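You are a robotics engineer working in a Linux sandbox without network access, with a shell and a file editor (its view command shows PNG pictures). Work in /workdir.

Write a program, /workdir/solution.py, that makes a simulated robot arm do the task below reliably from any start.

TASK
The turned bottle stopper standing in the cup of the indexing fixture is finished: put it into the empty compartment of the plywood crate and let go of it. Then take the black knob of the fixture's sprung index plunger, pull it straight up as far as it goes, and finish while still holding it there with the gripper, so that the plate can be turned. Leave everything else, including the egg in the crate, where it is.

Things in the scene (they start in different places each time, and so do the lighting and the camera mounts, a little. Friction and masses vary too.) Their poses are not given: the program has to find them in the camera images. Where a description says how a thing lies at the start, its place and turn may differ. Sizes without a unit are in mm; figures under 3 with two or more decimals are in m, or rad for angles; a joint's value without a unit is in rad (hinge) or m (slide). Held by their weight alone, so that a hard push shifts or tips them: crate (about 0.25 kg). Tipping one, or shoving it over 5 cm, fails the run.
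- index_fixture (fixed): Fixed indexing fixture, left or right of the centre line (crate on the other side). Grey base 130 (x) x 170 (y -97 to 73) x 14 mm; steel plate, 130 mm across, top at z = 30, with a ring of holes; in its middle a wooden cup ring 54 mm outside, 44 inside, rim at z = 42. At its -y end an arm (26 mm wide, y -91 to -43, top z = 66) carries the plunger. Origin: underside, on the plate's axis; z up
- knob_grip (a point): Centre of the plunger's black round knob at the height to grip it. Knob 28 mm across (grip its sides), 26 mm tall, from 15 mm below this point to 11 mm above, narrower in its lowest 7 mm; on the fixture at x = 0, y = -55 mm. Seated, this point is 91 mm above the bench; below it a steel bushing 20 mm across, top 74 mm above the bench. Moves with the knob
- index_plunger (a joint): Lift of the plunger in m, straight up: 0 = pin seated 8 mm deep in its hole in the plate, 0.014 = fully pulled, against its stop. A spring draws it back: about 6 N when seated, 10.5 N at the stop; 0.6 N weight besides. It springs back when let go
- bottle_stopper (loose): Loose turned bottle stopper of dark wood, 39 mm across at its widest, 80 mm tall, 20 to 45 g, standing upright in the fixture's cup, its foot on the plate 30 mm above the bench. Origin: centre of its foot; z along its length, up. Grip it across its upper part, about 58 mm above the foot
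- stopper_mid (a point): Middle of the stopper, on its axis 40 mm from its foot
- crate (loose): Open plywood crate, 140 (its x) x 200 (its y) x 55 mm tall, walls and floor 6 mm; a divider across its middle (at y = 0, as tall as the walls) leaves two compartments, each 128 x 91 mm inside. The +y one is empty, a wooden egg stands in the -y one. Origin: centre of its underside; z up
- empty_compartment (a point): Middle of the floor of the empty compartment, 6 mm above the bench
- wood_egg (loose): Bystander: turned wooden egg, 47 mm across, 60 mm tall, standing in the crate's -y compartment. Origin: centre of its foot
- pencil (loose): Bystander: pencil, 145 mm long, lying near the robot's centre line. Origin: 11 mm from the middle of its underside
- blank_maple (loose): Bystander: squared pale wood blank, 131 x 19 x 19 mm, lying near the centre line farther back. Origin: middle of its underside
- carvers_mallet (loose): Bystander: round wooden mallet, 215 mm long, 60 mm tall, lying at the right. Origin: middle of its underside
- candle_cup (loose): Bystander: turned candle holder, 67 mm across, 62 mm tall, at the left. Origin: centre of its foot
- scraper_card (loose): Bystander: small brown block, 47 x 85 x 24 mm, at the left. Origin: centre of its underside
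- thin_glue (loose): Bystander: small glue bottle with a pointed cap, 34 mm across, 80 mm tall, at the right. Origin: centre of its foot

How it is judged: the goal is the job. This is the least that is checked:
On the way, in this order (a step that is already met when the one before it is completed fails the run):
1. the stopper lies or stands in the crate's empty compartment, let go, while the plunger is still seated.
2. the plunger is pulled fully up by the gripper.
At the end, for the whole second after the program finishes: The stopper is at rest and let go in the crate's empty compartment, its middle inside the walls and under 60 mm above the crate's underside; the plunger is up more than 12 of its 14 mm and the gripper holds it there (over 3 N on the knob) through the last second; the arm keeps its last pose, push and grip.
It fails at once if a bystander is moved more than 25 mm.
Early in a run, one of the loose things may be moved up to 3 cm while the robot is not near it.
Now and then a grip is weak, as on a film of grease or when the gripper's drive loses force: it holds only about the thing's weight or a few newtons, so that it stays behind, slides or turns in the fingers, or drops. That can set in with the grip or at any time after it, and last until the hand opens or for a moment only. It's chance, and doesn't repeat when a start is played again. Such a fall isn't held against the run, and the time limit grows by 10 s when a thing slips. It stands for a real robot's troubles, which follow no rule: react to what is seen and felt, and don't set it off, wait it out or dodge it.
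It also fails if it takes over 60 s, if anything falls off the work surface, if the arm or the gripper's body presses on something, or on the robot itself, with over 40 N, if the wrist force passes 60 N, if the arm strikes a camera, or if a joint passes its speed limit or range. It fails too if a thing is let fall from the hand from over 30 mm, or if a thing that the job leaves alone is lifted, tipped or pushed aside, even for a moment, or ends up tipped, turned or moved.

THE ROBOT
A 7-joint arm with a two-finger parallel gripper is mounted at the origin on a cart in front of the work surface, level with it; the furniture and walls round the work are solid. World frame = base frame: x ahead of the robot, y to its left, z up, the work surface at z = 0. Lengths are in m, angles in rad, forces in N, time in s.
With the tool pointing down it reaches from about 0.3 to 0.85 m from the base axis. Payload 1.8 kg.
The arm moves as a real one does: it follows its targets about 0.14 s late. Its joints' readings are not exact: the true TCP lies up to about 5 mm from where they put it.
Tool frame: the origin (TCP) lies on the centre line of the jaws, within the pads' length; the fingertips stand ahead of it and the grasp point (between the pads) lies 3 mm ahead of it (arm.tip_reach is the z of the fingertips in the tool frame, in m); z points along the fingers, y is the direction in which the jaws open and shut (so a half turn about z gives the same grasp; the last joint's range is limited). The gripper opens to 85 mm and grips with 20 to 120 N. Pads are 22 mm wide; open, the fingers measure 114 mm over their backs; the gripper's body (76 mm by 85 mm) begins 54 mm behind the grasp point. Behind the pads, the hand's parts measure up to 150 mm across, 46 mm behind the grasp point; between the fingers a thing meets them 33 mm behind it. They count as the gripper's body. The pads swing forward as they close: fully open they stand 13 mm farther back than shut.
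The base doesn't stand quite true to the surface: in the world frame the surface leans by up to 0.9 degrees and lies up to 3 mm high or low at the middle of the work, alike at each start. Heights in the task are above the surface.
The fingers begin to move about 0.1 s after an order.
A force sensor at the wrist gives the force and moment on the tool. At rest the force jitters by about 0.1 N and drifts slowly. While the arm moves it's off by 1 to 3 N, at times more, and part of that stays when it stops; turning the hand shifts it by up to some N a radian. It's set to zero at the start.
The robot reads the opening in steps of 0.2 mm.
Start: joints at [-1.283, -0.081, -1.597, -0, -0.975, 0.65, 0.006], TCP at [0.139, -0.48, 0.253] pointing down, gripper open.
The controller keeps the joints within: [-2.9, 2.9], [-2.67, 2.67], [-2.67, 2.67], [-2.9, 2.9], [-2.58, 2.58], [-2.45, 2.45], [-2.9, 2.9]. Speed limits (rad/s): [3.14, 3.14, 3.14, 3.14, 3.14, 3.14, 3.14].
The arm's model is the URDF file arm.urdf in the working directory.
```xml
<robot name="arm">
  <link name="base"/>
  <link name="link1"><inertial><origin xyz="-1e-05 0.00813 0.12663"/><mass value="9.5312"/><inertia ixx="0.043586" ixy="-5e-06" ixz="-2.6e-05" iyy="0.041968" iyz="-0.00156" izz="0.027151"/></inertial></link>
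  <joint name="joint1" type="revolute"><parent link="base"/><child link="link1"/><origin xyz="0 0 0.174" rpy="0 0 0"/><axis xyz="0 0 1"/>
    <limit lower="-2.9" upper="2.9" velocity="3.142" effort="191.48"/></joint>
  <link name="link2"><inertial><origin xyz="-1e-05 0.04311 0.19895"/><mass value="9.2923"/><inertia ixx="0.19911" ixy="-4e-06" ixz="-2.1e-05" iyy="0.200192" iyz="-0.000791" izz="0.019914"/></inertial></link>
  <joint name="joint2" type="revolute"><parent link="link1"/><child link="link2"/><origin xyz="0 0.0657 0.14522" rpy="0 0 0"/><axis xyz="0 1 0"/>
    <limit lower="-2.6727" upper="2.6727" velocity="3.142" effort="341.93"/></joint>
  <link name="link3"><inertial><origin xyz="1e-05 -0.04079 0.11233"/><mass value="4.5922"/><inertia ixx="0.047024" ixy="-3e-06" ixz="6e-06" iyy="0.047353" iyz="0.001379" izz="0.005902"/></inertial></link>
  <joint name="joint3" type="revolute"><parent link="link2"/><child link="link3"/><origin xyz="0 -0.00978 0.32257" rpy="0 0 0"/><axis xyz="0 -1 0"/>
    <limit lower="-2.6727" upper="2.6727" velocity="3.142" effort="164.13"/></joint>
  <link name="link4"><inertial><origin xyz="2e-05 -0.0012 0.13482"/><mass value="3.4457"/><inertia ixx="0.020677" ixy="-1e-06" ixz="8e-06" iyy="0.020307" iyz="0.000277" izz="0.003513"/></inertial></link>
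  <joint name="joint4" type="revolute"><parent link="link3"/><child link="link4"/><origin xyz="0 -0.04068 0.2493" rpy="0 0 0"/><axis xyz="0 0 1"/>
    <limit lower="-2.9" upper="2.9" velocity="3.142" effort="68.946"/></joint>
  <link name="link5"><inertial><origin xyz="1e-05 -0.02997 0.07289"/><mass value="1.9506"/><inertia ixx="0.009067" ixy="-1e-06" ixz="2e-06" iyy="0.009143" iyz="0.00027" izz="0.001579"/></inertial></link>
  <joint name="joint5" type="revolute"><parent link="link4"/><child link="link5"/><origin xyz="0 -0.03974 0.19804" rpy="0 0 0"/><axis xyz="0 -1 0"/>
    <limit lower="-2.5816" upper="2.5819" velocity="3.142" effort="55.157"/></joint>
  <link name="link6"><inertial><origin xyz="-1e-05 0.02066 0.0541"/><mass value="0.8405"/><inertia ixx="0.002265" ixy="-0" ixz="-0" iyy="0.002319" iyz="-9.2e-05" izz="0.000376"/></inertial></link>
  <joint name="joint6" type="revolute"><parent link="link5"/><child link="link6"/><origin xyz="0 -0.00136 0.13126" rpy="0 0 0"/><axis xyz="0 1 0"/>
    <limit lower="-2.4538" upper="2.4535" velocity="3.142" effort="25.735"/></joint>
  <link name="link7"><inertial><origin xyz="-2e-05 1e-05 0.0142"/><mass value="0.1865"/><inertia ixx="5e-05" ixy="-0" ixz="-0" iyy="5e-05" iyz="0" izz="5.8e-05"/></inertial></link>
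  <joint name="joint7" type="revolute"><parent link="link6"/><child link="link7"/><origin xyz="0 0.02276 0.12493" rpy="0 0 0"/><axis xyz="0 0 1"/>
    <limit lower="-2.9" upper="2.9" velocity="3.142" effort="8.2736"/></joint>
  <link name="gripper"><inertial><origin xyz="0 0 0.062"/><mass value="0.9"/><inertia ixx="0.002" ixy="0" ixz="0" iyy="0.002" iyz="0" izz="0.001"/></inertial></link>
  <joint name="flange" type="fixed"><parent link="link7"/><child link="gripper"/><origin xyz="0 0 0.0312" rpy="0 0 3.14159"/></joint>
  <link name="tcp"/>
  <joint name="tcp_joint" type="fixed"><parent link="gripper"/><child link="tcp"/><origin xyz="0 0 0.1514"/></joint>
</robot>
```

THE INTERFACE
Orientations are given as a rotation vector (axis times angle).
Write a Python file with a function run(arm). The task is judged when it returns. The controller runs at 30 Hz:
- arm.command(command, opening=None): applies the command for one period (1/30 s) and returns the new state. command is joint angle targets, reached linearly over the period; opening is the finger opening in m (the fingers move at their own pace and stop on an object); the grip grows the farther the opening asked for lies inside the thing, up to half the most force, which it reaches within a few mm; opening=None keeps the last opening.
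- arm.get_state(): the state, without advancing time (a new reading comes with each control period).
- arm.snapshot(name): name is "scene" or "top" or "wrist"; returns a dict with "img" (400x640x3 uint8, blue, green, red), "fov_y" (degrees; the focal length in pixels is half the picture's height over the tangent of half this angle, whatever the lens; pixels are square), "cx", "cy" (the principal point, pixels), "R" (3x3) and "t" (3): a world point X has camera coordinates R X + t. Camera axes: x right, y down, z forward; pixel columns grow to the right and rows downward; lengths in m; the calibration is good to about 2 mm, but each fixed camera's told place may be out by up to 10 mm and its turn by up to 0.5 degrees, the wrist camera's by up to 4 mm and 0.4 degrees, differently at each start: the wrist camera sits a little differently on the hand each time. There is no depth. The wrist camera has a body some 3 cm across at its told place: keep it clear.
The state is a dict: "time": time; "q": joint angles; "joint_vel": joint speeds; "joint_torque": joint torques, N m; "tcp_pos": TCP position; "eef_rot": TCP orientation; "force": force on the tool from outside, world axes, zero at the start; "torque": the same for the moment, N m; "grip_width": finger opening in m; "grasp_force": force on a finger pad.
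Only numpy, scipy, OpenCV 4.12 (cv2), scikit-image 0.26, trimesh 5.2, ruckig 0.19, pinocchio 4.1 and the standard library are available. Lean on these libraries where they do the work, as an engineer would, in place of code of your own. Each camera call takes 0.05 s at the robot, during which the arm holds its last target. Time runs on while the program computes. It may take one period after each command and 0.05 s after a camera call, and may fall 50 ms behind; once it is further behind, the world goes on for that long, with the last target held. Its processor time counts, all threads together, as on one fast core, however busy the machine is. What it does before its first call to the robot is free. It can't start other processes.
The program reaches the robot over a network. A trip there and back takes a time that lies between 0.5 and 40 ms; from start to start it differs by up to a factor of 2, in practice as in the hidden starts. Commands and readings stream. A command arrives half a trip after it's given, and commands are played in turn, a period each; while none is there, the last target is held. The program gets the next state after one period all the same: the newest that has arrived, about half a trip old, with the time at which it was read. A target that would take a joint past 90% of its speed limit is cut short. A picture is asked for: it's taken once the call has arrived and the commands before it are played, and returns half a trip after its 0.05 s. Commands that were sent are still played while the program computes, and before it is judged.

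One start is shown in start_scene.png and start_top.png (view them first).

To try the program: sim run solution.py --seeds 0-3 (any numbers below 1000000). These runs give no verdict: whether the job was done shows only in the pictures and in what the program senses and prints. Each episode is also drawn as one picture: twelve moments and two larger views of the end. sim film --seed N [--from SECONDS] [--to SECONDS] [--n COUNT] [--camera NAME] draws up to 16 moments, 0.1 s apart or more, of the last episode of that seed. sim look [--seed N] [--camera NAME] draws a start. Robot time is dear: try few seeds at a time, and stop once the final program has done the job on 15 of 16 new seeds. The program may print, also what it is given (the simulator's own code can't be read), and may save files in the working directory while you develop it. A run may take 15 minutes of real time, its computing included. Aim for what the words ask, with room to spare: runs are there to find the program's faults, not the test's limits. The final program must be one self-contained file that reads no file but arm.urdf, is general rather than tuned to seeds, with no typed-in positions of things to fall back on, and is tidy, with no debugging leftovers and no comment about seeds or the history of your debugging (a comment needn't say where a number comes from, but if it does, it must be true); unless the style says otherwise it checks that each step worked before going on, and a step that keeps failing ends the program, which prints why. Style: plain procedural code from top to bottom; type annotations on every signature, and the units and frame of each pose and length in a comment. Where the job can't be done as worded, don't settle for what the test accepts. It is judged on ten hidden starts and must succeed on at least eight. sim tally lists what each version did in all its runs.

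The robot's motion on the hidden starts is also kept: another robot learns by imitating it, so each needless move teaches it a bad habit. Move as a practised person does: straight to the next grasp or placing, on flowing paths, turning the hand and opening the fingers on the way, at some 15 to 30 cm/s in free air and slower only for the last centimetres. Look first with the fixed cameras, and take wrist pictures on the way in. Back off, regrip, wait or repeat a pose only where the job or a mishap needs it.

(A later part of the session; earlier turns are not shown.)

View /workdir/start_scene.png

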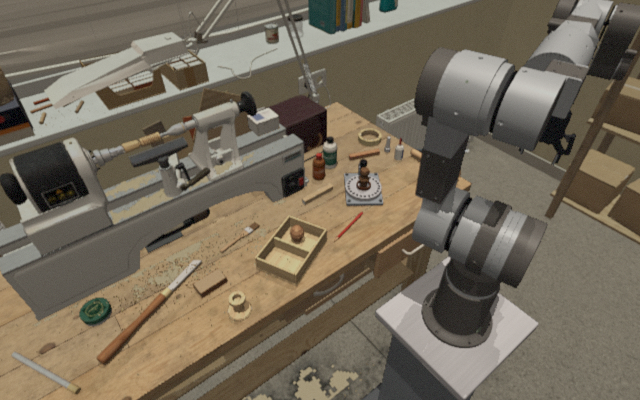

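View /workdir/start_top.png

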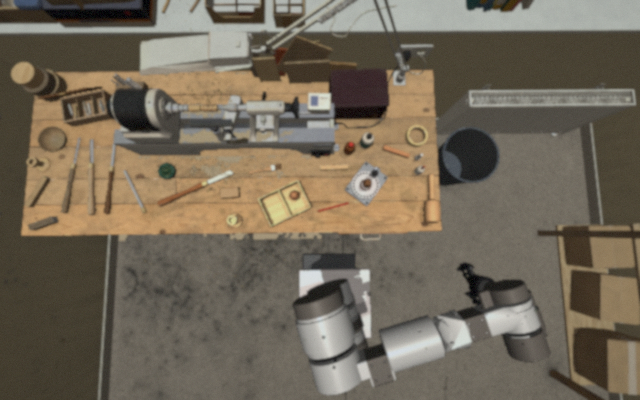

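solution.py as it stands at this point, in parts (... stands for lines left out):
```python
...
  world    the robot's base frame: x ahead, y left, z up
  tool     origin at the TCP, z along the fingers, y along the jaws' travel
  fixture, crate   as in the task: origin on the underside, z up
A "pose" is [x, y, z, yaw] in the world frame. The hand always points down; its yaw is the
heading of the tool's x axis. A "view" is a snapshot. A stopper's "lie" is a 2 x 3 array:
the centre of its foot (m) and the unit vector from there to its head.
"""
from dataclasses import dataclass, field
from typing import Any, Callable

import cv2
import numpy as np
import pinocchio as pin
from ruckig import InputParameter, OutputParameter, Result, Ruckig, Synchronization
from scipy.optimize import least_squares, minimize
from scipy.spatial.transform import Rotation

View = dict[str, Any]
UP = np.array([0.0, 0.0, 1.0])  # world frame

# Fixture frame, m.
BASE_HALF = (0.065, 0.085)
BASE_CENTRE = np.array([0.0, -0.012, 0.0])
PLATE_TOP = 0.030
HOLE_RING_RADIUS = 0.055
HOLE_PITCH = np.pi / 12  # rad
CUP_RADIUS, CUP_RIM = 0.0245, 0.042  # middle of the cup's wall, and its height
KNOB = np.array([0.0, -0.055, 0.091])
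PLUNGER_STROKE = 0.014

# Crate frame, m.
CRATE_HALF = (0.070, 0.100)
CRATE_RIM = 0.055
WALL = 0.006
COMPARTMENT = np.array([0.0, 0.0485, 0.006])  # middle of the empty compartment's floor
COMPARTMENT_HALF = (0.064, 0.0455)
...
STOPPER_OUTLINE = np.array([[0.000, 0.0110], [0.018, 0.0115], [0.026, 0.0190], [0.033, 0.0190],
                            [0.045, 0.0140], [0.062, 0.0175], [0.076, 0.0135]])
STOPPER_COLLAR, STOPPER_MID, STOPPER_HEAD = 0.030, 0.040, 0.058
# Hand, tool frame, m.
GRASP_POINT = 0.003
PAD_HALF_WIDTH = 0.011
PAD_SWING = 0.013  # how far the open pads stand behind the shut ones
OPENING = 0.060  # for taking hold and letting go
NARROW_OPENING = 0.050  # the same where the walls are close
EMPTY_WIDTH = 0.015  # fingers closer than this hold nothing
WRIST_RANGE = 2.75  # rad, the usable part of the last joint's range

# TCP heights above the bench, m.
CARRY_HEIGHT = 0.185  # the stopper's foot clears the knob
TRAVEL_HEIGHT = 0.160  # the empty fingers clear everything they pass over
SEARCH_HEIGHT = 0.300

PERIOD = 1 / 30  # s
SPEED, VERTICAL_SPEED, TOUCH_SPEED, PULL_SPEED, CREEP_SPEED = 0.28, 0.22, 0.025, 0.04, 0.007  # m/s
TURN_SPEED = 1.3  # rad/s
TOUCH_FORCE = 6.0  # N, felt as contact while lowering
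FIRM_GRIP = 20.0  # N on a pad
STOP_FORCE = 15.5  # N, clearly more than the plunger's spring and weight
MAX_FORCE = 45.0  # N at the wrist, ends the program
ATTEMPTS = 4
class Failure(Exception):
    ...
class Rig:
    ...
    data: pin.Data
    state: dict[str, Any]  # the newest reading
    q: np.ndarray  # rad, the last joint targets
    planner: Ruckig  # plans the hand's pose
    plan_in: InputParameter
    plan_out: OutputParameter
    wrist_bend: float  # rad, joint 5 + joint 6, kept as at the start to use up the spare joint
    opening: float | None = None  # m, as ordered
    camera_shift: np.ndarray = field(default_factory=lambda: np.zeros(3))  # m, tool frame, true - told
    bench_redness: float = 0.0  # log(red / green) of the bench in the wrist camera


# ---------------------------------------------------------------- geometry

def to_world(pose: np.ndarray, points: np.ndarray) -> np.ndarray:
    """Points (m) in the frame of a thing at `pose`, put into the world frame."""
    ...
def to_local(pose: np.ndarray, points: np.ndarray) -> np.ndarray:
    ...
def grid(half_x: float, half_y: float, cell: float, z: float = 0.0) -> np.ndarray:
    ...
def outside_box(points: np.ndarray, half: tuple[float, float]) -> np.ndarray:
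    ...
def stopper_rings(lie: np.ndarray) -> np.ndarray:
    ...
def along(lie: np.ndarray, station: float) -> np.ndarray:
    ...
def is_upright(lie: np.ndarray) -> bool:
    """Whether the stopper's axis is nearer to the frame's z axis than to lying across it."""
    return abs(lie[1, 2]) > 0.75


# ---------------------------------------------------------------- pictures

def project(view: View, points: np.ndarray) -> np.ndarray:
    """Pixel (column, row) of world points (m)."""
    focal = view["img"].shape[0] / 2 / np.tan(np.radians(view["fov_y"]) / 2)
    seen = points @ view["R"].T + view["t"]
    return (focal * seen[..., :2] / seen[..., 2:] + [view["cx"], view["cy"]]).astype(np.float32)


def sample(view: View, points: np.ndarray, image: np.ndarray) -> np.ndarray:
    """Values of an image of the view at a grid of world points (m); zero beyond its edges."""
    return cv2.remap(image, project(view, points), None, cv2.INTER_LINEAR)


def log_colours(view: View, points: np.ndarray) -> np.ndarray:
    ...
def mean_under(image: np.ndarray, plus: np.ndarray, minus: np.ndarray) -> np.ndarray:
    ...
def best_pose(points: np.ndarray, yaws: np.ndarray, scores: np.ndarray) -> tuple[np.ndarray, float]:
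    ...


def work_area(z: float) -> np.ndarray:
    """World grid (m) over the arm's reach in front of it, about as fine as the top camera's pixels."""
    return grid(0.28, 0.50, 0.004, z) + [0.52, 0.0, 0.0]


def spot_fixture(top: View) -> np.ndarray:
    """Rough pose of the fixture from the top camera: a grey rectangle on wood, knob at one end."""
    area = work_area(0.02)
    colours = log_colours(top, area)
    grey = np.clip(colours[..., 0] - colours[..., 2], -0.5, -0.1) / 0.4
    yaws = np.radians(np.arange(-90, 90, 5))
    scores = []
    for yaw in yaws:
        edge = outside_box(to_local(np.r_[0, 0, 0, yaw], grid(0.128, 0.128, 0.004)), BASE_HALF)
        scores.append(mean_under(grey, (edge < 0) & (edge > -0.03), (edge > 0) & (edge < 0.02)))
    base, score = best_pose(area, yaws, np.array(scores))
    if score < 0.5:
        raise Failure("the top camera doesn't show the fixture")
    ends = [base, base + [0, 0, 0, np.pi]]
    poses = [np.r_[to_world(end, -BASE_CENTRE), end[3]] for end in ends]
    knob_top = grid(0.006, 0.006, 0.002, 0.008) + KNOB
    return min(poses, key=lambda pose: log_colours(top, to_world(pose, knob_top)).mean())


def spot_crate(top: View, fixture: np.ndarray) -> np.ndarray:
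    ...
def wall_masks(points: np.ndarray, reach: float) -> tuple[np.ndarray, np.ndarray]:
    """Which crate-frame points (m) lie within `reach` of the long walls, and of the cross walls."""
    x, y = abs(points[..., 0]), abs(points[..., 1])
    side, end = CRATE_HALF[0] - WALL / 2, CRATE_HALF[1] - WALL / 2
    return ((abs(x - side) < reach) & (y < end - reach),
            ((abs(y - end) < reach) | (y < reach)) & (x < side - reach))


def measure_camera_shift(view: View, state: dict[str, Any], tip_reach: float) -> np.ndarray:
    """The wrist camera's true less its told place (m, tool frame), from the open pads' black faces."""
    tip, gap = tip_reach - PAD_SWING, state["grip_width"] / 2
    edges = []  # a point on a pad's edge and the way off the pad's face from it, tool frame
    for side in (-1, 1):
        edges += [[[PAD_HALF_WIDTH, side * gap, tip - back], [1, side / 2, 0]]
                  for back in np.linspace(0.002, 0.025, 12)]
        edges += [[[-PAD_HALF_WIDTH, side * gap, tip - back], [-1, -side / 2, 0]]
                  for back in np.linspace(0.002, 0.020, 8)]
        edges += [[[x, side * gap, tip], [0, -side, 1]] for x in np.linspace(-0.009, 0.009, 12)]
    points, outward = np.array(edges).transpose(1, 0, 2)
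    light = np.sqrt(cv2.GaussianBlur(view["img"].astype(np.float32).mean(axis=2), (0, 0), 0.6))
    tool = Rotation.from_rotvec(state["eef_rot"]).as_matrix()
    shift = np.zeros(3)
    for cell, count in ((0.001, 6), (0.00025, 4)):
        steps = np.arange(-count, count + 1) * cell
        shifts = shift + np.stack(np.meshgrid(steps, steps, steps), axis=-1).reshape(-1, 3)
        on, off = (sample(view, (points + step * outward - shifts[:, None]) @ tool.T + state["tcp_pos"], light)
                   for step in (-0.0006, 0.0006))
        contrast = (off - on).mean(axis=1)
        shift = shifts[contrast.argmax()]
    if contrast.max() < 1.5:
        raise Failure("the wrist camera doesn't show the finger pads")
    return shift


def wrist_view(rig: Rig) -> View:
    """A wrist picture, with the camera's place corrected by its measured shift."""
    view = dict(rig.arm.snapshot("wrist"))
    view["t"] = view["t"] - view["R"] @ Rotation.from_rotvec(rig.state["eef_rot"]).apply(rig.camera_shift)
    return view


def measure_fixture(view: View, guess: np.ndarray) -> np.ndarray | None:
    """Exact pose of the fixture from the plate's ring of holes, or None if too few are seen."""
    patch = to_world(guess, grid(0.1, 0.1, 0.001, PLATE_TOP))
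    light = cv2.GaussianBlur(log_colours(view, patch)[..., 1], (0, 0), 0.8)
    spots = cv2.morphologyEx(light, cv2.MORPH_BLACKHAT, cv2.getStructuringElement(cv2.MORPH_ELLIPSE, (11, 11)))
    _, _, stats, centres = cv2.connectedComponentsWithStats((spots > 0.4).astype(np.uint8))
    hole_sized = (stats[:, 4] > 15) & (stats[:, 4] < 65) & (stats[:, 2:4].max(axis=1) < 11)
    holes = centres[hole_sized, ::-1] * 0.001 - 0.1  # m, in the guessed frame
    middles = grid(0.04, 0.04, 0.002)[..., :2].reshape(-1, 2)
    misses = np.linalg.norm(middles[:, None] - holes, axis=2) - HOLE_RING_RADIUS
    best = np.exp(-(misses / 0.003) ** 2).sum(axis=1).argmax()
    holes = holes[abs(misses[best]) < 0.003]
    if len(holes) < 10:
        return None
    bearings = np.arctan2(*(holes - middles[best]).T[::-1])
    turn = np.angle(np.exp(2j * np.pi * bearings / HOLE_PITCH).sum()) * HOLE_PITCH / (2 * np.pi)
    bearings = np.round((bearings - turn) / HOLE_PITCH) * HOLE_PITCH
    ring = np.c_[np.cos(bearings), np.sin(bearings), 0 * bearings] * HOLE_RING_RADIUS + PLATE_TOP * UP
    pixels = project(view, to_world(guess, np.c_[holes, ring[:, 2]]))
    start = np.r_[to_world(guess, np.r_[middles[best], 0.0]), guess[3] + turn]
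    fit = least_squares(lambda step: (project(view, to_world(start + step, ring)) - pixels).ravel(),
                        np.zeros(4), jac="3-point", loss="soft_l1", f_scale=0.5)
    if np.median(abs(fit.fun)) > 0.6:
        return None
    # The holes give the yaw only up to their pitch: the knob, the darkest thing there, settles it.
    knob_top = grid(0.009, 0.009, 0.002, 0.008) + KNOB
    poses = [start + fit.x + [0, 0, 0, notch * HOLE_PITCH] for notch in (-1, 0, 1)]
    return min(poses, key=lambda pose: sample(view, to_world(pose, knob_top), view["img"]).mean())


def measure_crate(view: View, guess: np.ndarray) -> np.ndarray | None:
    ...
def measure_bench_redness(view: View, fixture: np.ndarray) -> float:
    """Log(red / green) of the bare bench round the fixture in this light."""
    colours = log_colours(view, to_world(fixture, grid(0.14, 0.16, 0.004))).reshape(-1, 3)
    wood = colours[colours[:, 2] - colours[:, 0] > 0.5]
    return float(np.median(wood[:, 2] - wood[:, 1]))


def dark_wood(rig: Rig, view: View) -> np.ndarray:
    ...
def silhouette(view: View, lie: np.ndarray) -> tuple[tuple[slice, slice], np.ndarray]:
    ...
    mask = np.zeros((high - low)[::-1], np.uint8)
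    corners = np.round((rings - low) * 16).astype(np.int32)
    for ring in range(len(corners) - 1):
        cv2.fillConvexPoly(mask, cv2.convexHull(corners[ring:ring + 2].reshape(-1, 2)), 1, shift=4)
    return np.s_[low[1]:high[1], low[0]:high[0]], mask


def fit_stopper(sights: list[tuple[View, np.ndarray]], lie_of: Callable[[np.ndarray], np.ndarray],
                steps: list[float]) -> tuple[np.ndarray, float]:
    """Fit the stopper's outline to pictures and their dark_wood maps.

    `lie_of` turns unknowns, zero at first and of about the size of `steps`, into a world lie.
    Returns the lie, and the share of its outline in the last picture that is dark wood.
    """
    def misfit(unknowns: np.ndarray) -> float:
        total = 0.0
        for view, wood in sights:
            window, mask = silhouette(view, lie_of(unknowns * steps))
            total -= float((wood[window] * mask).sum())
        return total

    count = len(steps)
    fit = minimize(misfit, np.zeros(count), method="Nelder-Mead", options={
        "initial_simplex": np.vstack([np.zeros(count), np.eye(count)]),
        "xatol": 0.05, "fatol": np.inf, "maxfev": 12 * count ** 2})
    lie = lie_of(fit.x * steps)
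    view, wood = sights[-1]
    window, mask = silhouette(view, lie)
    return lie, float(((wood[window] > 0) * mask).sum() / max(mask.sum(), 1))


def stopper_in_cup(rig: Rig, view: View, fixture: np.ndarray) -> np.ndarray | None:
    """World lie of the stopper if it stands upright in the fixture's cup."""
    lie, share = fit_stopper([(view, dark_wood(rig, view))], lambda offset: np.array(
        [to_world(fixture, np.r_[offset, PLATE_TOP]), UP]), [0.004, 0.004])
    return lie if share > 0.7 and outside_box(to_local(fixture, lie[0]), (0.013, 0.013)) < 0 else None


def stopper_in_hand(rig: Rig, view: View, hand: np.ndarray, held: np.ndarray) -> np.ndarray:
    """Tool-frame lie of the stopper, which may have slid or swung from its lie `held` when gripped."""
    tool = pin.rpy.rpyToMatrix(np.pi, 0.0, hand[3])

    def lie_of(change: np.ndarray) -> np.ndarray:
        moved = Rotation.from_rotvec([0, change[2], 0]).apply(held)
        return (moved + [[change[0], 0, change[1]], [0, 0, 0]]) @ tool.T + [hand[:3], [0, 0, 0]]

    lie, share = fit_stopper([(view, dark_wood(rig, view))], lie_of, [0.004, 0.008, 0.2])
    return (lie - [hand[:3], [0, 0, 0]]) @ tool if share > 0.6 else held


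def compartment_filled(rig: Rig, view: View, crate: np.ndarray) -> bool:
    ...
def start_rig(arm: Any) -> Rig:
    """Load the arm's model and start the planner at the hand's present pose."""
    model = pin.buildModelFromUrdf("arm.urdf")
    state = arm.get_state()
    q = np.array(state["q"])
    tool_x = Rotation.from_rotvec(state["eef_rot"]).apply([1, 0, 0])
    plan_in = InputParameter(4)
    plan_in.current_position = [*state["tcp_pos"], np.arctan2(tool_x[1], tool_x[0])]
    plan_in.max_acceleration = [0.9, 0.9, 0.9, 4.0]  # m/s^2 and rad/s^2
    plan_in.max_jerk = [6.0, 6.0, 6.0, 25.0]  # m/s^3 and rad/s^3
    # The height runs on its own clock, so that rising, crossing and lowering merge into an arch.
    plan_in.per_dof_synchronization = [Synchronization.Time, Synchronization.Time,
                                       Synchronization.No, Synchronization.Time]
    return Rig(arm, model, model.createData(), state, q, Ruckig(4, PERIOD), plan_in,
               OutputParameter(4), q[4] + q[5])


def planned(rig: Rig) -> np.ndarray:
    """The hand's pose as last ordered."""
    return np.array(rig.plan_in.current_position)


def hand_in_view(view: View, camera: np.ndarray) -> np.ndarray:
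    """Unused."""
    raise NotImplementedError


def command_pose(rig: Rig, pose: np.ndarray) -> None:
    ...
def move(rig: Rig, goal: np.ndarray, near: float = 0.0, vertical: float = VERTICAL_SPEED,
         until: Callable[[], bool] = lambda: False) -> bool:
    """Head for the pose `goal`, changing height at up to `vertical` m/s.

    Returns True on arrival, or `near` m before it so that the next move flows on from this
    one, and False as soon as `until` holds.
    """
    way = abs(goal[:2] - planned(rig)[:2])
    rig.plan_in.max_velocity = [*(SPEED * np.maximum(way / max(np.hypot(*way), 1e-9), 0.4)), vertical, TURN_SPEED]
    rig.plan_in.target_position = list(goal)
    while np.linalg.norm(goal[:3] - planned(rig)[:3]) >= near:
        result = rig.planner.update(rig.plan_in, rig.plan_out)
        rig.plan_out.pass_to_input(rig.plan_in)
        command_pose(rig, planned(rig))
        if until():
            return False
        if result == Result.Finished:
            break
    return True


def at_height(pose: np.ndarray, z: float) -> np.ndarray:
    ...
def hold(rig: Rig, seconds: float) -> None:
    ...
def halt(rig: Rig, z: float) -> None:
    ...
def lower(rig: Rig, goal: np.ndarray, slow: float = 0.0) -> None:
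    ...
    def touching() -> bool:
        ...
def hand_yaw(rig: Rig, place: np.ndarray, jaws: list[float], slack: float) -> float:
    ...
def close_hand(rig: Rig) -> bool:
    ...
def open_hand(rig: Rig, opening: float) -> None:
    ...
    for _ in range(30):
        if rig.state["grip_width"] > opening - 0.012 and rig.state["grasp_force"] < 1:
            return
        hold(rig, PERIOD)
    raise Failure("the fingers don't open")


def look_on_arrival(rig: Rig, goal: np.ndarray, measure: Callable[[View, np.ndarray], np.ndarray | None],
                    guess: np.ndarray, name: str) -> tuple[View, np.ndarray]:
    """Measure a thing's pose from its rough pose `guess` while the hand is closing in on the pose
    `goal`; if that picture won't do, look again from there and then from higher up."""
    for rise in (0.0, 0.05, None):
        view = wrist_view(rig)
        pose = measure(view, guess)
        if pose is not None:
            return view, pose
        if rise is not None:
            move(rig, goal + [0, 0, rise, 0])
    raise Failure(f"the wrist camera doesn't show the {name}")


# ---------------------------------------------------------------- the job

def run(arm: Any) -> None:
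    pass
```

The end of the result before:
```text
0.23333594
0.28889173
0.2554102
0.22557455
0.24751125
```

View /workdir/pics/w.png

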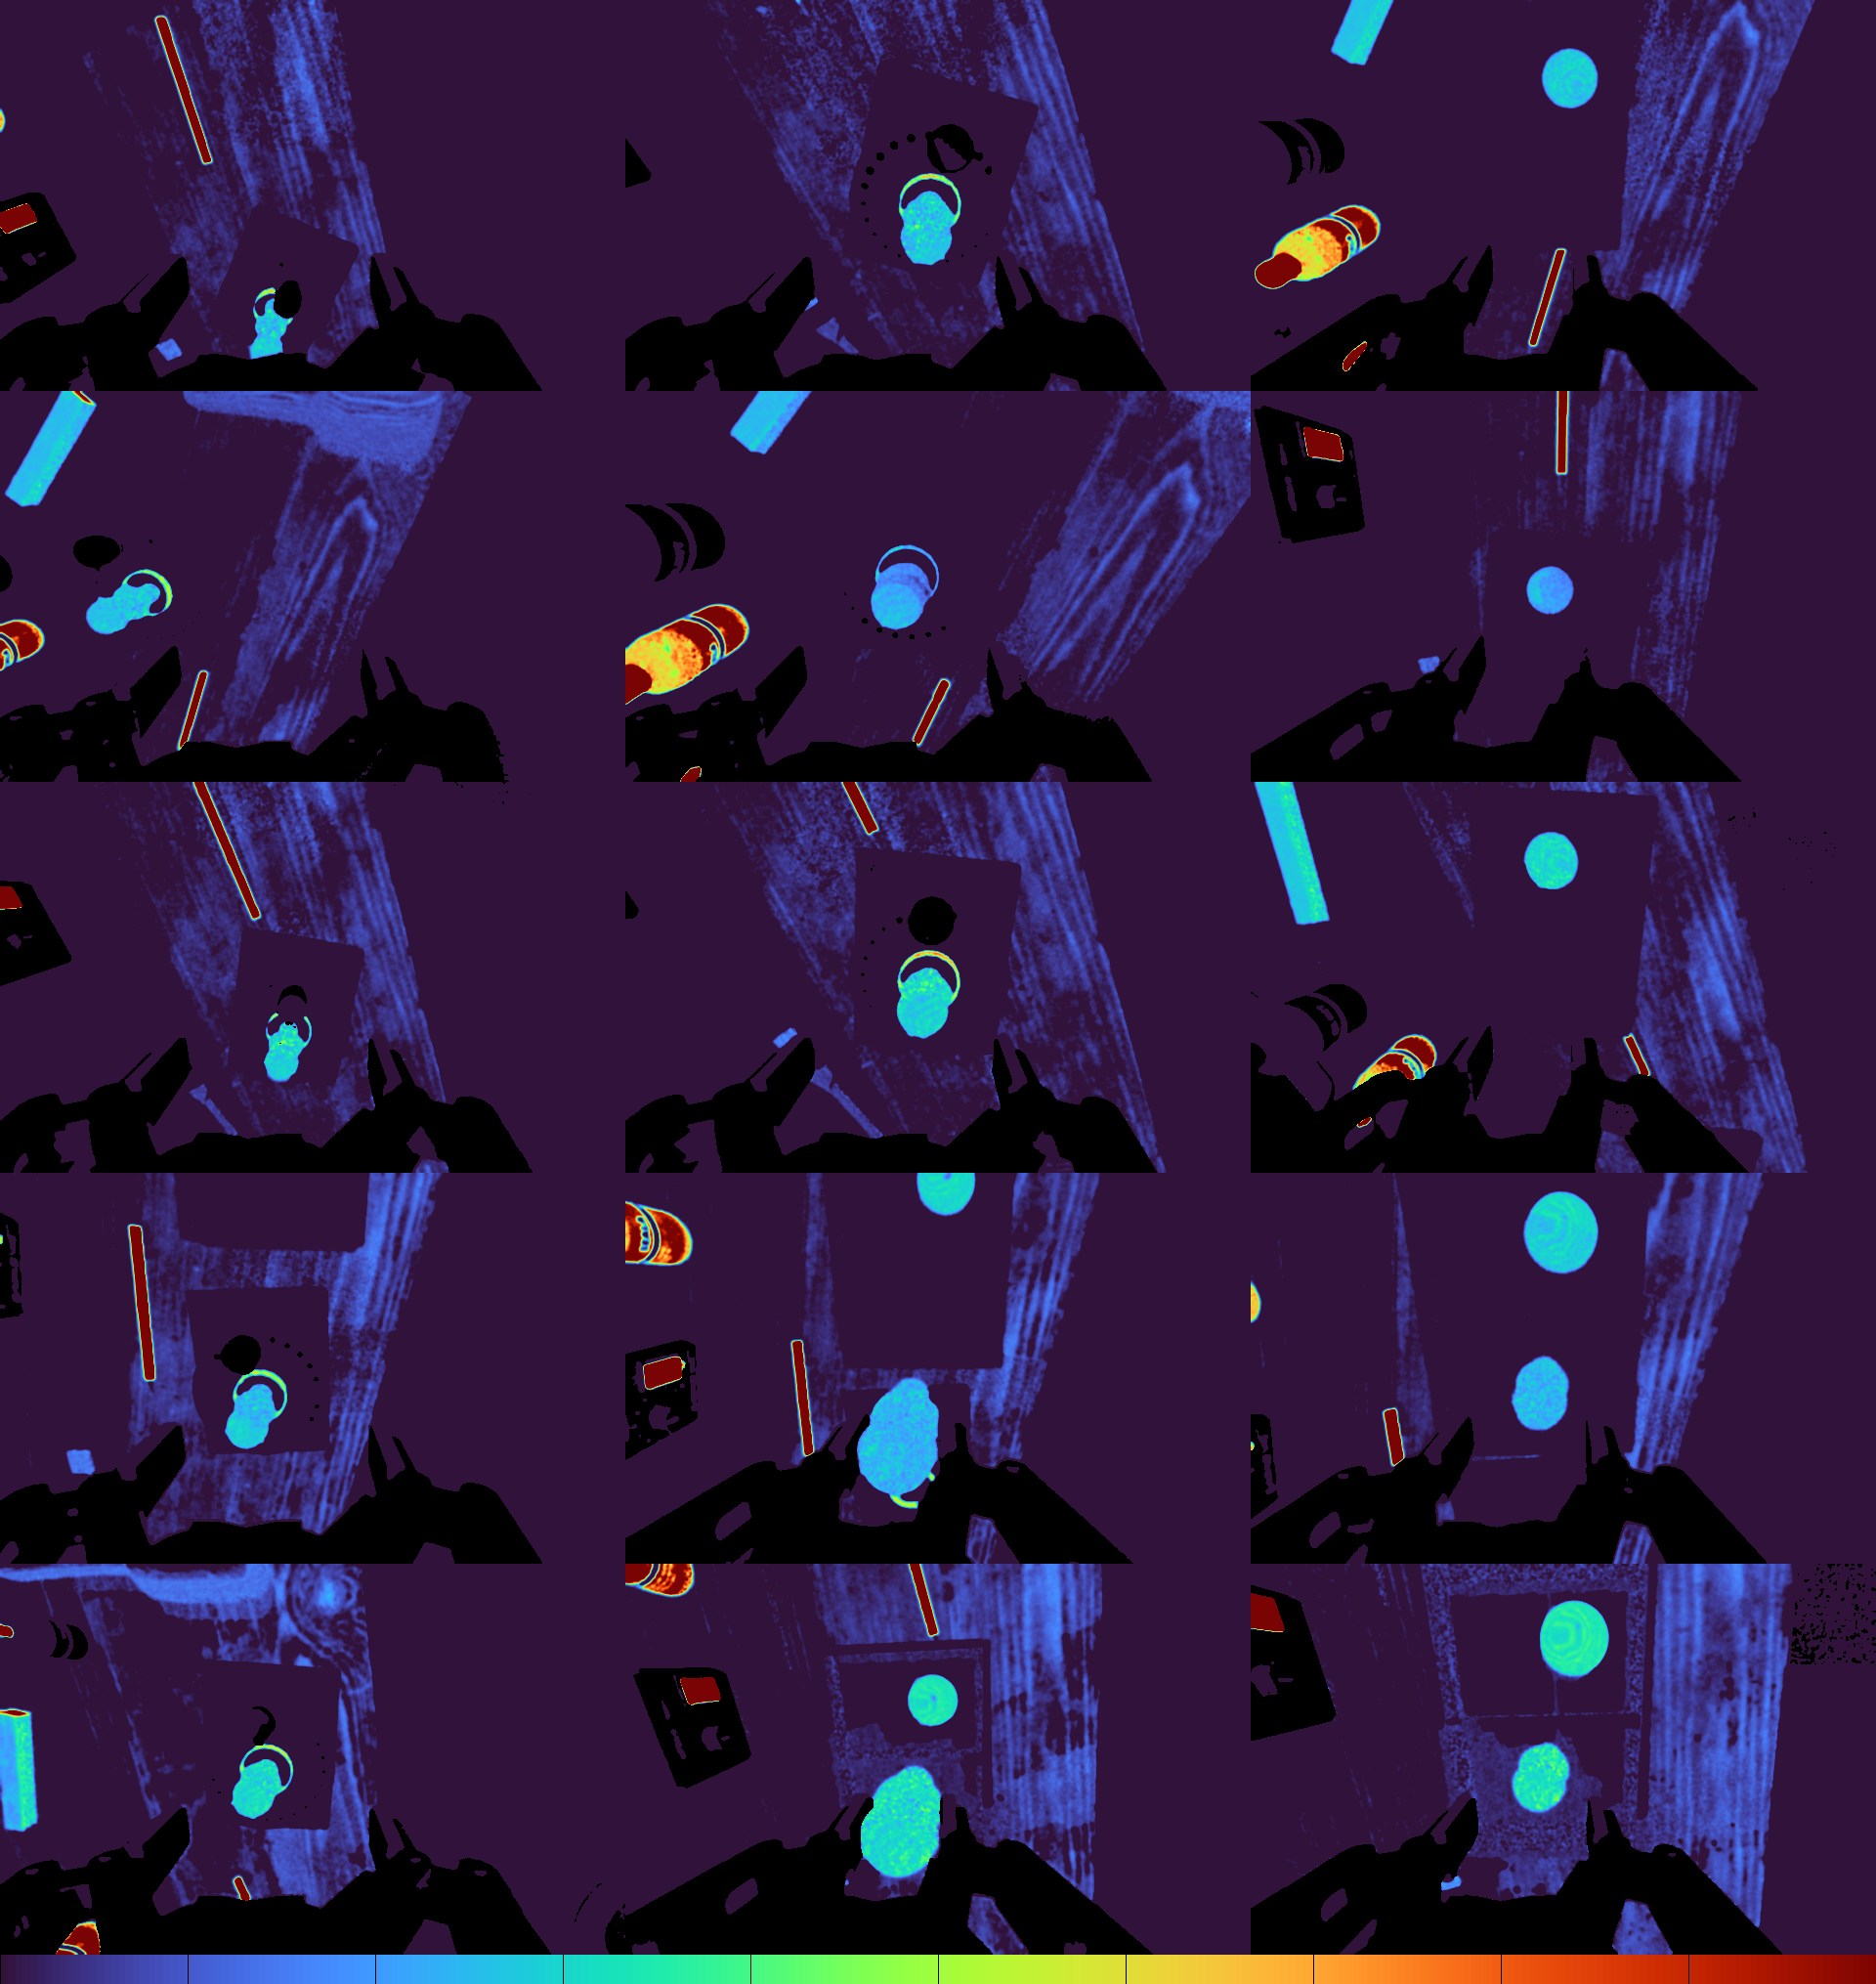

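```bash
cd /workdir; cat > dev/ed1.py <<'E'
import re
s=open("solution.py").read()
def rep(a,b):
    global s
    assert s.count(a)==1,a
    s=s.replace(a,b)
def fn(name,new):
    global s
    m=re.search(r"^def %s\(.*?(?=^def |^# -----|\Z)"%name,s,re.S|re.M);s=s[:m.start()]+(new.strip("\n")+"\n\n\n" if new else "")+s[m.end():]
fn("hand_in_view","")
rep("CUP_RADIUS, CUP_RIM = 0.0245, 0.042  # middle of the cup's wall, and its height\n","")
rep("PLATE_TOP = 0.030\n","BASE_TOP, PLATE_TOP, PLATE_RADIUS = 0.014, 0.030, 0.065\n")
rep("from dataclasses import dataclass, field","from dataclasses import dataclass")
rep("""    opening: float | None = None  # m, as ordered
    camera_shift: np.ndarray = field(default_factory=lambda: np.zeros(3))  # m, tool frame, true - told
""","""    camera: View  # the wrist camera's true "R" and "t" (m) with the tool frame for its world
    camera_fix: np.ndarray  # m, camera frame, what the wrist camera's told "t" lacks
    opening: float | None = None  # m, as ordered
""")
fn("wrist_view",'''
def wrist_view(rig: Rig) -> View:
    """A wrist picture, with the camera's told place corrected."""
    view = rig.arm.snapshot("wrist")
    return {**view, "t": view["t"] + rig.camera_fix}
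''')
rep('''    colours = log_colours(view, to_world(fixture, grid(0.14, 0.16, 0.004))).reshape(-1, 3)
    wood = colours[colours[:, 2] - colours[:, 0] > 0.5]
    return float(np.median(wood[:, 2] - wood[:, 1]))''','''    patch = to_world(fixture, grid(0.14, 0.16, 0.004))
    blue, green, red = sample(view, patch, view["img"]).reshape(-1, 3).T + 1.0
    return float(np.median(np.log(red / green)[(red > 1.7 * blue) & (red > 50)]))''')
fn("dark_wood",'''
def dark_wood(rig: Rig, view: View, margin: float = 0.06) -> np.ndarray:
    """Per pixel, +1 for wood whose redness is over the bench's by `margin`, -1 for paler things
    and for red paint, and 0 for the black hand, which may hide either."""
    _, green, red = cv2.split(cv2.GaussianBlur(view["img"].astype(np.float32), (0, 0), 1.2) + 1)
    redness = np.log(red / green) - rig.bench_redness
    return np.clip(np.minimum(redness - margin, 0.35 - redness) / 0.02, -1, 1) * (red > 35)
''')
fn("fit_stopper",'''
def fit_stopper(view: View, wood: np.ndarray, lie_of: Callable[[np.ndarray], np.ndarray],
                steps: list[float]) -> tuple[np.ndarray, float]:
    """Fit the stopper's outline to a picture's dark_wood map.

    `lie_of` turns unknowns, zero at first and of about the size of `steps` (m or rad), into a lie
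    in the view's world. Returns the lie, and the share of its outline that is dark wood.
    """
    def misfit(unknowns: np.ndarray) -> float:
        window, mask = silhouette(view, lie_of(unknowns * steps))
        return -float((wood[window] * mask).sum())

    count = len(steps)
    fit = minimize(misfit, np.zeros(count), method="Nelder-Mead", options={
        "initial_simplex": np.vstack([np.zeros(count), np.eye(count)]),
        "xatol": 0.05, "fatol": np.inf, "maxfev": 20 * count})
    lie = lie_of(fit.x * steps)
    window, mask = silhouette(view, lie)
    return lie, float(((wood[window] > 0) * mask).sum() / max(mask.sum(), 1))
''')
fn("stopper_in_cup",'''
def stopper_in_cup(rig: Rig, view: View, fixture: np.ndarray) -> np.ndarray | None:
    """World lie of the stopper if it stands upright in the fixture's cup."""
    lie, share = fit_stopper(view, dark_wood(rig, view, 0.04), lambda offset: np.array(
        [to_world(fixture, np.r_[offset, PLATE_TOP]), UP]), [0.004, 0.004])
    return lie if share > 0.85 and np.hypot(*to_local(fixture, lie[0])[:2]) < 0.012 else None
''')
fn("stopper_in_hand",'''
def stopper_in_hand(rig: Rig, view: View, held: np.ndarray) -> np.ndarray:
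    """Tool-frame lie of the stopper, which may have slid or swung from its lie `held` when gripped."""
    def lie_of(change: np.ndarray) -> np.ndarray:
        return Rotation.from_rotvec([0, change[2], 0]).apply(held) + [[change[0], 0, change[1]], [0, 0, 0]]

    lie, share = fit_stopper({**view, **rig.camera}, dark_wood(rig, view), lie_of, [0.004, 0.008, 0.2])
    return lie if share > 0.6 else held


def ground_under(point: np.ndarray, fixture: np.ndarray, crate: np.ndarray) -> float:
    """World height (m) of the bench, the fixture or the crate's floor under a world point."""
    local = to_local(fixture, point)
    if np.hypot(*local[:2]) < PLATE_RADIUS:
        return fixture[2] + PLATE_TOP
    if outside_box(local - BASE_CENTRE, BASE_HALF) < 0:
        return fixture[2] + BASE_TOP
    return fixture[2] + WALL * float(outside_box(to_local(crate, point), CRATE_HALF) < 0)


def on_level(view: View, pixel: np.ndarray, z: float) -> np.ndarray:
    """The world point (m) at height z that a pixel shows."""
    origin = -view["R"].T @ view["t"]
    ray = view["R"].T @ np.r_[pixel - [view["cx"], view["cy"]], focal_length(view)]
    return origin + ray * (z - origin[2]) / ray[2]


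def match_blob(view: View, blob: np.ndarray, fixture: np.ndarray, crate: np.ndarray) -> tuple[np.ndarray, float]:
    """World lie of a stopper, lying, leaning or standing, that best covers a blob of pixels, and
    how alike the two are (their overlap over their union)."""
    pixels = np.argwhere(blob)[:, ::-1]
    centre = pixels.mean(axis=0)
    lengthwise = np.linalg.eigh(np.cov(pixels.T))[1][:, 1]
    way = on_level(view, centre + lengthwise, 0.03) - on_level(view, centre, 0.03)
    heading = np.arctan2(way[1], way[0])
    ground = ground_under(on_level(view, centre, fixture[2] + 0.04), fixture, crate)
    wood = np.where(blob, 1.0, -1.0)
    matches = []
    for rise, handicap, headings in ((0.0, 0.0, 2), (np.pi / 2, 0.0, 1), (0.6, 0.03, 2), (1.1, 0.03, 4)):
        axis = np.array([np.cos(rise), 0.0, np.sin(rise)])
        height = ground - stopper_rings(np.array([-STOPPER_MID * axis, axis]))[..., 2].min()
        middle = on_level(view, centre, height)
        for turn in heading + np.arange(headings) * 2 * np.pi / headings:
            def lie_of(change: np.ndarray) -> np.ndarray:
                turned = pin.rpy.rpyToMatrix(0.0, 0.0, turn + change[2]) @ axis
                return np.array([middle + [change[0], change[1], 0] - STOPPER_MID * turned, turned])

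            lie, share = fit_stopper(view, wood, lie_of, [0.004, 0.004, 0.2])
            area = silhouette(view, lie)[1].sum()
            matches.append((lie, share * area / (len(pixels) + (1 - share) * area) - handicap))
    return max(matches, key=lambda match: match[1])


def stray_stopper(rig: Rig, view: View, fixture: np.ndarray, crate: np.ndarray) -> np.ndarray | None:
    """World lie of the stopper wherever it is in the picture, or None if nothing has its shape."""
    best, best_likeness = None, 0.7
    for margin in (0.08, 0.05, 0.11):
        wood = cv2.medianBlur((dark_wood(rig, view, margin) > 0).astype(np.uint8), 5)
        wood = cv2.morphologyEx(wood, cv2.MORPH_OPEN, cv2.getStructuringElement(cv2.MORPH_ELLIPSE, (11, 11)))
        count, labels, stats, centres = cv2.connectedComponentsWithStats(wood)
        for label in range(1, count):
            place = on_level(view, centres[label], fixture[2] + 0.03)
            area = stats[label, 4] * ((view["R"] @ place + view["t"])[2] / focal_length(view)) ** 2  # m^2
            if not (0.0008 < area < 0.0038 and REACH[0] < np.hypot(*place[:2]) < REACH[1]):
                continue
            lie, likeness = match_blob(view, labels == label, fixture, crate)
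            could_be_egg = lie[1, 2] > 0.3 and in_compartment(crate + [0, 0, 0, np.pi], lie, 0.02)
            if likeness > best_likeness and not could_be_egg:
                best, best_likeness = lie, likeness
        if best_likeness > 0.83:
            break
    return best
''')
rep('''def project(view: View, points: np.ndarray) -> np.ndarray:
    """Pixel (column, row) of world points (m)."""
    focal = view["img"].shape[0] / 2 / np.tan(np.radians(view["fov_y"]) / 2)
    seen = points @ view["R"].T + view["t"]
    return (focal * seen[..., :2] / seen[..., 2:] + [view["cx"], view["cy"]]).astype(np.float32)
''','''def focal_length(view: View) -> float:
    """The camera's focal length in pixels."""
    return view["img"].shape[0] / 2 / np.tan(np.radians(view["fov_y"]) / 2)


def project(view: View, points: np.ndarray) -> np.ndarray:
    """Pixel (column, row) of world points (m)."""
    seen = points @ view["R"].T + view["t"]
    return focal_length(view) * seen[..., :2] / seen[..., 2:] + [view["cx"], view["cy"]]
''')
rep("cv2.remap(image, project(view, points), None","cv2.remap(image, project(view, points).astype(np.float32), None")
rep('jac="3-point", ','')
rep('''    return abs(lie[1, 2]) > 0.75
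''','''    return abs(lie[1, 2]) > 0.75


def in_compartment(crate: np.ndarray, lie: np.ndarray, margin: float = 0.0) -> bool:
    """Whether the middle of a stopper with this world lie is in the crate's +y compartment,
    taken `margin` m larger all round."""
    return outside_box(to_local(crate, along(lie, STOPPER_MID)) - COMPARTMENT, COMPARTMENT_HALF) < margin
''')
rep("WRIST_RANGE = 2.75  # rad, the usable part of the last joint's range\n","WRIST_RANGE = 2.75  # rad, the usable part of the last joint's range\nREACH = (0.31, 0.73)  # m from the base axis, with the hand pointing down\n")
rep('''    """Load the arm's model and start the planner at the hand's present pose."""''','''    """Load the arm's model, find the wrist camera's true place, and start the planner."""''')
rep('''    state = arm.get_state()
    q = np.array(state["q"])
    tool_x = Rotation.from_rotvec(state["eef_rot"]).apply([1, 0, 0])
''','''    view = arm.snapshot("wrist")
    state = arm.get_state()
    q = np.array(state["q"])
    tool = Rotation.from_rotvec(state["eef_rot"]).as_matrix()
    told = {"R": view["R"] @ tool, "t": view["R"] @ state["tcp_pos"] + view["t"]}
    fix = -told["R"] @ measure_camera_shift({**view, **told}, state["grip_width"], arm.tip_reach)
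''')
rep("np.arctan2(tool_x[1], tool_x[0])","np.arctan2(tool[1, 0], tool[0, 0])")
rep("OutputParameter(4), q[4] + q[5])",'OutputParameter(4), q[4] + q[5], {**told, "t": told["t"] + fix}, fix)')
rep('''def measure_camera_shift(view: View, state: dict[str, Any], tip_reach: float) -> np.ndarray:
    """The wrist camera's true less its told place (m, tool frame), from the open pads' black faces."""
    tip, gap = tip_reach - PAD_SWING, state["grip_width"] / 2''','''def measure_camera_shift(view: View, opening: float, tip_reach: float) -> np.ndarray:
    """The wrist camera's true less its told place (m, tool frame), from the black faces of the
    pads, fully open at `opening` m. The view has the tool frame for its world."""
    tip, gap = tip_reach - PAD_SWING, opening / 2''')
rep('''    tool = Rotation.from_rotvec(state["eef_rot"]).as_matrix()
    shift = np.zeros(3)''','''    shift = np.zeros(3)''')
rep('''        on, off = (sample(view, (points + step * outward - shifts[:, None]) @ tool.T + state["tcp_pos"], light)
                   for step in (-0.0006, 0.0006))''','''        on, off = (sample(view, points + step * outward - shifts[:, None], light) for step in (-0.0006, 0.0006))''')
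rep("    while np.linalg.norm(goal[:3] - planned(rig)[:3]) >= near:","    while np.linalg.norm((goal - planned(rig)) * [1, 1, 1, 0.08]) >= near:  # a turn counts 0.08 m/rad")
s=s[:s.index("def look_on_arrival")]+'''def look_on_arrival(rig: Rig, goal: np.ndarray, measure: Callable[[View, np.ndarray], np.ndarray | None],
                    guess: np.ndarray, name: str) -> tuple[View, np.ndarray]:
    """Measure a thing's pose from its rough pose `guess` while the hand is closing in on the pose
    `goal`; if that picture won't do, look again from there and then from higher up."""
    for lookout in (None, goal, goal + [0, 0, 0.05, 0]):
        if lookout is not None:
            move(rig, lookout)
        view = wrist_view(rig)
        pose = measure(view, guess)
        if pose is not None:
            return view, pose
    raise Failure(f"the wrist camera doesn't show the {name}")


# ---------------------------------------------------------------- the job

def approach_fixture(rig: Rig, guess: np.ndarray) -> tuple[View, np.ndarray]:
    """Come over the fixture, known by its rough pose; returns a picture of it and its exact pose."""
    goal = np.r_[guess[:2], CARRY_HEIGHT, hand_yaw(rig, guess[:3], [guess[3]], 0.3)]
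    way = goal - planned(rig)
    rig.opening = OPENING
    move(rig, goal, near=0.025, vertical=max(SPEED * abs(way[2]) / np.linalg.norm(way[:3]), 0.01))
    return look_on_arrival(rig, goal, measure_fixture, guess, "fixture's plate")


def grasp_pose(rig: Rig, lie: np.ndarray, fixture: np.ndarray, crate: np.ndarray) -> np.ndarray:
    """The hand's pose for taking a stopper with this world lie: a standing one by its head, with
    the jaws clear of the knob, and any other square across its length."""
    point = along(lie, STOPPER_HEAD if is_upright(lie) else STOPPER_COLLAR)
    if lie[1, 2] > 0.97:
        yaw = hand_yaw(rig, point, [fixture[3]], 0.35)
    else:
        yaw = hand_yaw(rig, point, [np.arctan2(lie[1, 1], lie[1, 0]) + np.pi / 2], 0.03)
    lowest = ground_under(point, fixture, crate) + rig.arm.tip_reach + 0.007
    return np.r_[point[:2], max(point[2] + GRASP_POINT, lowest), yaw]


def take_stopper(rig: Rig, lie: np.ndarray, fixture: np.ndarray, crate: np.ndarray) -> np.ndarray | None:
    """Grip a stopper with this world lie; returns its tool-frame lie, or None without a firm grip."""
    grasp = grasp_pose(rig, lie, fixture, crate)
    rig.opening = OPENING if is_upright(lie) else NARROW_OPENING
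    move(rig, at_height(grasp, planned(rig)[2]), near=0.015 if is_upright(lie) else 0.003)
    lower(rig, grasp, slow=0.0 if is_upright(lie) else 0.012)
    if planned(rig)[2] - grasp[2] > 0.016:
        return None
    if not close_hand(rig):
        open_hand(rig, NARROW_OPENING)
        if not close_hand(rig):
            return None
    held = (lie - [planned(rig)[:3], [0, 0, 0]]) @ pin.rpy.rpyToMatrix(np.pi, 0.0, grasp[3])
    return held * [1, 0, 1]  # the jaws centre it and square it up


def set_down_pose(rig: Rig, held: np.ndarray, crate: np.ndarray) -> np.ndarray:
    """The hand's pose at which a stopper with this tool-frame lie meets the middle of the empty
    compartment's floor. One that lies goes in slantwise, where both it and the fingers have room."""
    floor = to_world(crate, COMPARTMENT)
    if is_upright(held):
        yaw = hand_yaw(rig, floor, [crate[3]], 0.2)
    else:
        yaw = hand_yaw(rig, floor, [crate[3] - np.pi / 4, crate[3] + np.pi / 4], 0.03)
    offset = pin.rpy.rpyToMatrix(np.pi, 0.0, yaw) @ along(held, STOPPER_MID)
    depth = max(stopper_rings(held)[..., 2].max(), rig.arm.tip_reach)
    return np.r_[floor[:2] - offset[:2], floor[2] + depth, yaw]


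def deliver_stopper(rig: Rig, held: np.ndarray, crate: np.ndarray) -> tuple[bool, np.ndarray]:
    """Carry the stopper, with this tool-frame lie, to the crate and let go of it on the floor.
    Returns whether it got there in the hand, and the crate's pose as last seen."""
    def dropped() -> bool:
        return rig.state["grip_width"] < EMPTY_WIDTH

    height = crate[2] + CARRY_HEIGHT
    for _ in range(ATTEMPTS):
        over = at_height(set_down_pose(rig, held, crate), height)
        if not (move(rig, at_height(planned(rig), height), near=0.04, until=dropped)
                and move(rig, over, near=0.015, until=dropped)):
            return False, crate
        view, crate = look_on_arrival(rig, over, measure_crate, crate, "crate")
        held = stopper_in_hand(rig, view, held)
        goal = set_down_pose(rig, held, crate)
        if not move(rig, at_height(goal, height), near=0.02, until=dropped) or dropped():
            return False, crate
        lower(rig, at_height(goal, goal[2] - 0.005), slow=0.011)
        if planned(rig)[2] - goal[2] < 0.02:
            open_hand(rig, OPENING if is_upright(held) else NARROW_OPENING)
            return True, crate
        print("the stopper met something above the crate's floor; lifting it to look again")
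    raise Failure("the stopper won't go down into the compartment")


def find_stopper(rig: Rig, fixture: np.ndarray, crate: np.ndarray) -> tuple[np.ndarray, np.ndarray]:
    """Look for the stopper after a mishap until it is seen at rest from close by.
    Returns its world lie and the crate's pose as last seen."""
    here = planned(rig) + 0.2 * np.array(rig.plan_in.current_velocity)  # about where the hand can stop
    here[2] = fixture[2] + CARRY_HEIGHT
    rig.opening = OPENING
    high = at_height(here, fixture[2] + SEARCH_HEIGHT)
    lookouts = [here, high, high * [1, 0, 1, 1] + [0, 0.25, 0, 0], high * [1, 0, 1, 1] - [0, 0.25, 0, 0]]
    last = None
    for _ in range(12):
        if not lookouts:
            break
        place = lookouts.pop(0)
        move(rig, np.r_[place[:3], hand_yaw(rig, place[:3], [place[3] + np.pi / 2], 0.8)], near=0.004)
        view = wrist_view(rig)
        lie = stopper_in_cup(rig, view, fixture)
        if lie is not None:
            return lie, crate
        seen = measure_crate(view, crate)
        crate = crate if seen is None else seen
        lie = stray_stopper(rig, view, fixture, crate)
        if lie is None:
            continue
        middle = along(lie, STOPPER_MID)
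        if in_compartment(crate, lie) or (last is not None and np.hypot(*(middle - last)[:2]) < 0.005):
            return lie, crate
        last = middle
        lookouts.insert(0, at_height(grasp_pose(rig, lie, fixture, crate), fixture[2] + TRAVEL_HEIGHT))
    raise Failure("the stopper is lost: it isn't to be seen at rest within reach")


def crate_stopper(rig: Rig, lie: np.ndarray | None, fixture: np.ndarray, crate: np.ndarray) -> None:
    """Get the stopper, with this world lie if it is known, into the empty compartment."""
    for attempt in range(ATTEMPTS + 1):
        if lie is None:
            lie, crate = find_stopper(rig, fixture, crate)
        if in_compartment(crate, lie):
            return
        if in_compartment(crate + [0, 0, 0, np.pi], lie):
            raise Failure("the stopper fell in beside the egg, where the fingers would push the egg")
        if attempt == ATTEMPTS:
            break
        held = take_stopper(rig, lie, fixture, crate)
        lie = None
        if held is None:
            print("no firm grip on the stopper; looking again")
            open_hand(rig, OPENING)
            continue
        delivered, crate = deliver_stopper(rig, held, crate)
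        if not delivered:
            print("the stopper slipped from the fingers; looking for it")
            continue
        move(rig, at_height(planned(rig), fixture[2] + TRAVEL_HEIGHT), near=0.02)
        if compartment_filled(rig, wrist_view(rig), crate):
            return
        print("the stopper isn't in the compartment; looking for it")
    raise Failure("the stopper keeps slipping from the fingers")


def pull_knob(rig: Rig, unloaded: float) -> bool:
    """Pull the gripped knob against its stop; False if it slides in the fingers instead.
    `unloaded` is the upward wrist force (N) read before the grip."""
    start = planned(rig)
    seated = rig.state["tcp_pos"][2]

    def lift() -> float:
        return rig.state["tcp_pos"][2] - seated

    def pull() -> float:
        return unloaded - rig.state["force"][2]

    def slipping() -> bool:
        return (lift() > 0.006 and pull() < 4.5) or rig.state["grip_width"] < EMPTY_WIDTH

    def at_stop() -> bool:
        return pull() > STOP_FORCE and lift() > PLUNGER_STROKE - 0.002

    def done() -> bool:
        return slipping() or at_stop() or pull() > 2 * STOP_FORCE

    if move(rig, at_height(start, start[2] + PLUNGER_STROKE - 0.001), near=0.0005, vertical=PULL_SPEED, until=done):
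        move(rig, at_height(start, start[2] + PLUNGER_STROKE + 0.009), vertical=CREEP_SPEED, until=done)
    halt(rig, planned(rig)[2] - 0.0005)  # the arm is still catching up with its target
    if not at_stop():
        return False
    hold(rig, 0.3)
    return pull() > STOP_FORCE - 1.5 and rig.state["grasp_force"] > FIRM_GRIP


def hold_plunger(rig: Rig, fixture: np.ndarray) -> None:
    """Take the plunger's knob, pull it fully up and keep hold of it."""
    knob = to_world(fixture, KNOB)
    yaw = hand_yaw(rig, knob, [0.0], np.pi)
    move(rig, np.r_[knob[:2], fixture[2] + TRAVEL_HEIGHT, yaw], near=0.02)
    seen = measure_fixture(wrist_view(rig), fixture)
    if seen is not None:  # else the fingers hide the plate, and the first measurement stands
        knob = to_world(seen, KNOB)
    grasp = np.r_[knob + GRASP_POINT * UP, yaw]
    rig.opening = NARROW_OPENING
    for _ in range(ATTEMPTS):
        lower(rig, grasp)
        if planned(rig)[2] - grasp[2] > 0.005:
            raise Failure("the fingers met something above the knob")
        unloaded = rig.state["force"][2]
        if close_hand(rig) and pull_knob(rig, unloaded):
            return
        print("the grip on the knob didn't hold; taking it again")
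        open_hand(rig, NARROW_OPENING)
    raise Failure("the knob keeps slipping, or the plunger is stuck")


def run(arm: Any) -> None:
    """Do the job, or print why it can't be done."""
    try:
        rig = start_rig(arm)
        top = arm.snapshot("top")
        rough_fixture = spot_fixture(top)
        crate = spot_crate(top, rough_fixture)

        view, fixture = approach_fixture(rig, rough_fixture)
        crate[:3] += fixture[:3] - rough_fixture[:3]  # the top camera errs alike for both
        rig.bench_redness = measure_bench_redness(view, fixture)

        crate_stopper(rig, stopper_in_cup(rig, view, fixture), fixture, crate)
        hold_plunger(rig, fixture)
        print("done: the stopper is in the crate and the plunger is held against its stop")
    except Failure as failure:
        print(f"stopped: {failure}")
'''
open("solution.py","w").write(s)
E
python3 dev/ed1.py
cat > dev/logged.py <<'E'
import pickle, time, numpy as np
exec(open("/workdir/solution.py").read(), globals())
_run=run
FAULT=None
class W:
    def __init__(s,a): s.a=a;s.tip_reach=a.tip_reach;s.log=[];s.pics=[];s.ev=[];s.rig=None;s.hook=None
    def get_state(s): return s.a.get_state()
    def snapshot(s,n):
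        v=s.a.snapshot(n);s.pics.append((n,len(s.log),v));return v
    def command(s,q,o=None):
        if s.hook: q,o=s.hook(s,q,o)
        st=s.a.command(q,o);s.log.append((np.array(q),o,st));return st
def run(arm,hook=None):
    w=W(arm);w.hook=hook;G=globals()
    def wrap(n):
        f=G[n]
        def g(*a,**k):
            r=f(*a,**k)
            if n=="start_rig": w.rig=r;w.ev.append((n,len(w.log),len(w.pics),(r.camera,r.camera_fix)))
            else: w.ev.append((n,len(w.log),len(w.pics),r))
            return r
        G[n]=g
    saved=dict(G)
    for n in "start_rig spot_fixture spot_crate measure_fixture measure_crate measure_bench_redness stopper_in_cup stopper_in_hand compartment_filled stray_stopper take_stopper close_hand pull_knob set_down_pose lower".split(): wrap(n)
    try: _run(w)
    finally:
        G.update(saved)
        f=[e for e in w.ev if e[0]=="spot_fixture"]
        name="/workdir/data/r_%d.pkl"%(time.time()*100%1e8)
        pickle.dump(dict(log=w.log,pics=w.pics,ev=w.ev),open(name,"wb"))
        s=w.log[-1][2] if w.log else None
        print(name.split("/")[-1],"pics",len(w.pics),"end F",s and s["force"].round(1),s and round(s["grip_width"],4))
E
sim run dev/logged.py --seeds 0-3
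```

```text
seed 0: ran (14.42 s, 0.23 s of it while the program computed)
  peaks (forces smoothed over 0.04 s; joint_speed as a share of its limit): {'wrist_N': 26.56, 'joint_speed': 0.34}
  printed:
    done: the stopper is in the crate and the plunger is held against its stop
    r_21524990.pkl pics 6 end F [  1.3   1.2 -23.1] 0.0263
seed 1: ran (14.62 s, 0.21 s of it while the program computed)
  peaks (forces smoothed over 0.04 s; joint_speed as a share of its limit): {'wrist_N': 27.06, 'joint_speed': 0.2}
  printed:
    done: the stopper is in the crate and the plunger is held against its stop
    r_21525038.pkl pics 6 end F [ -1.5  -5.1 -26.4] 0.0261
seed 2: ran (15.75 s, 0.2 s of it while the program computed)
  peaks (forces smoothed over 0.04 s; joint_speed as a share of its limit): {'wrist_N': 29.82, 'joint_speed': 0.32}
  printed:
    the grip on the knob didn't hold; taking it again
    stopped: the fingers don't open
    r_21525730.pkl pics 6 end F [ 5.9 -2.4 -6.8] 0.05
seed 3: ran (13.09 s, 0.21 s of it while the program computed)
  peaks (forces smoothed over 0.04 s; joint_speed as a share of its limit): {'wrist_N': 27.04, 'joint_speed': 0.26}
  printed:
    done: the stopper is in the crate and the plunger is held against its stop
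    r_21525068.pkl pics 7 end F [  0.6   1.2 -27.3] 0.0261
seed 0 drawn, picture: /workdir/pics/film_17_0.png
seed 1 drawn, picture: /workdir/pics/film_17_1.png
seed 2 drawn, picture: /workdir/pics/film_17_2.png
seed 3 drawn, picture: /workdir/pics/film_17_3.png
4 run
```

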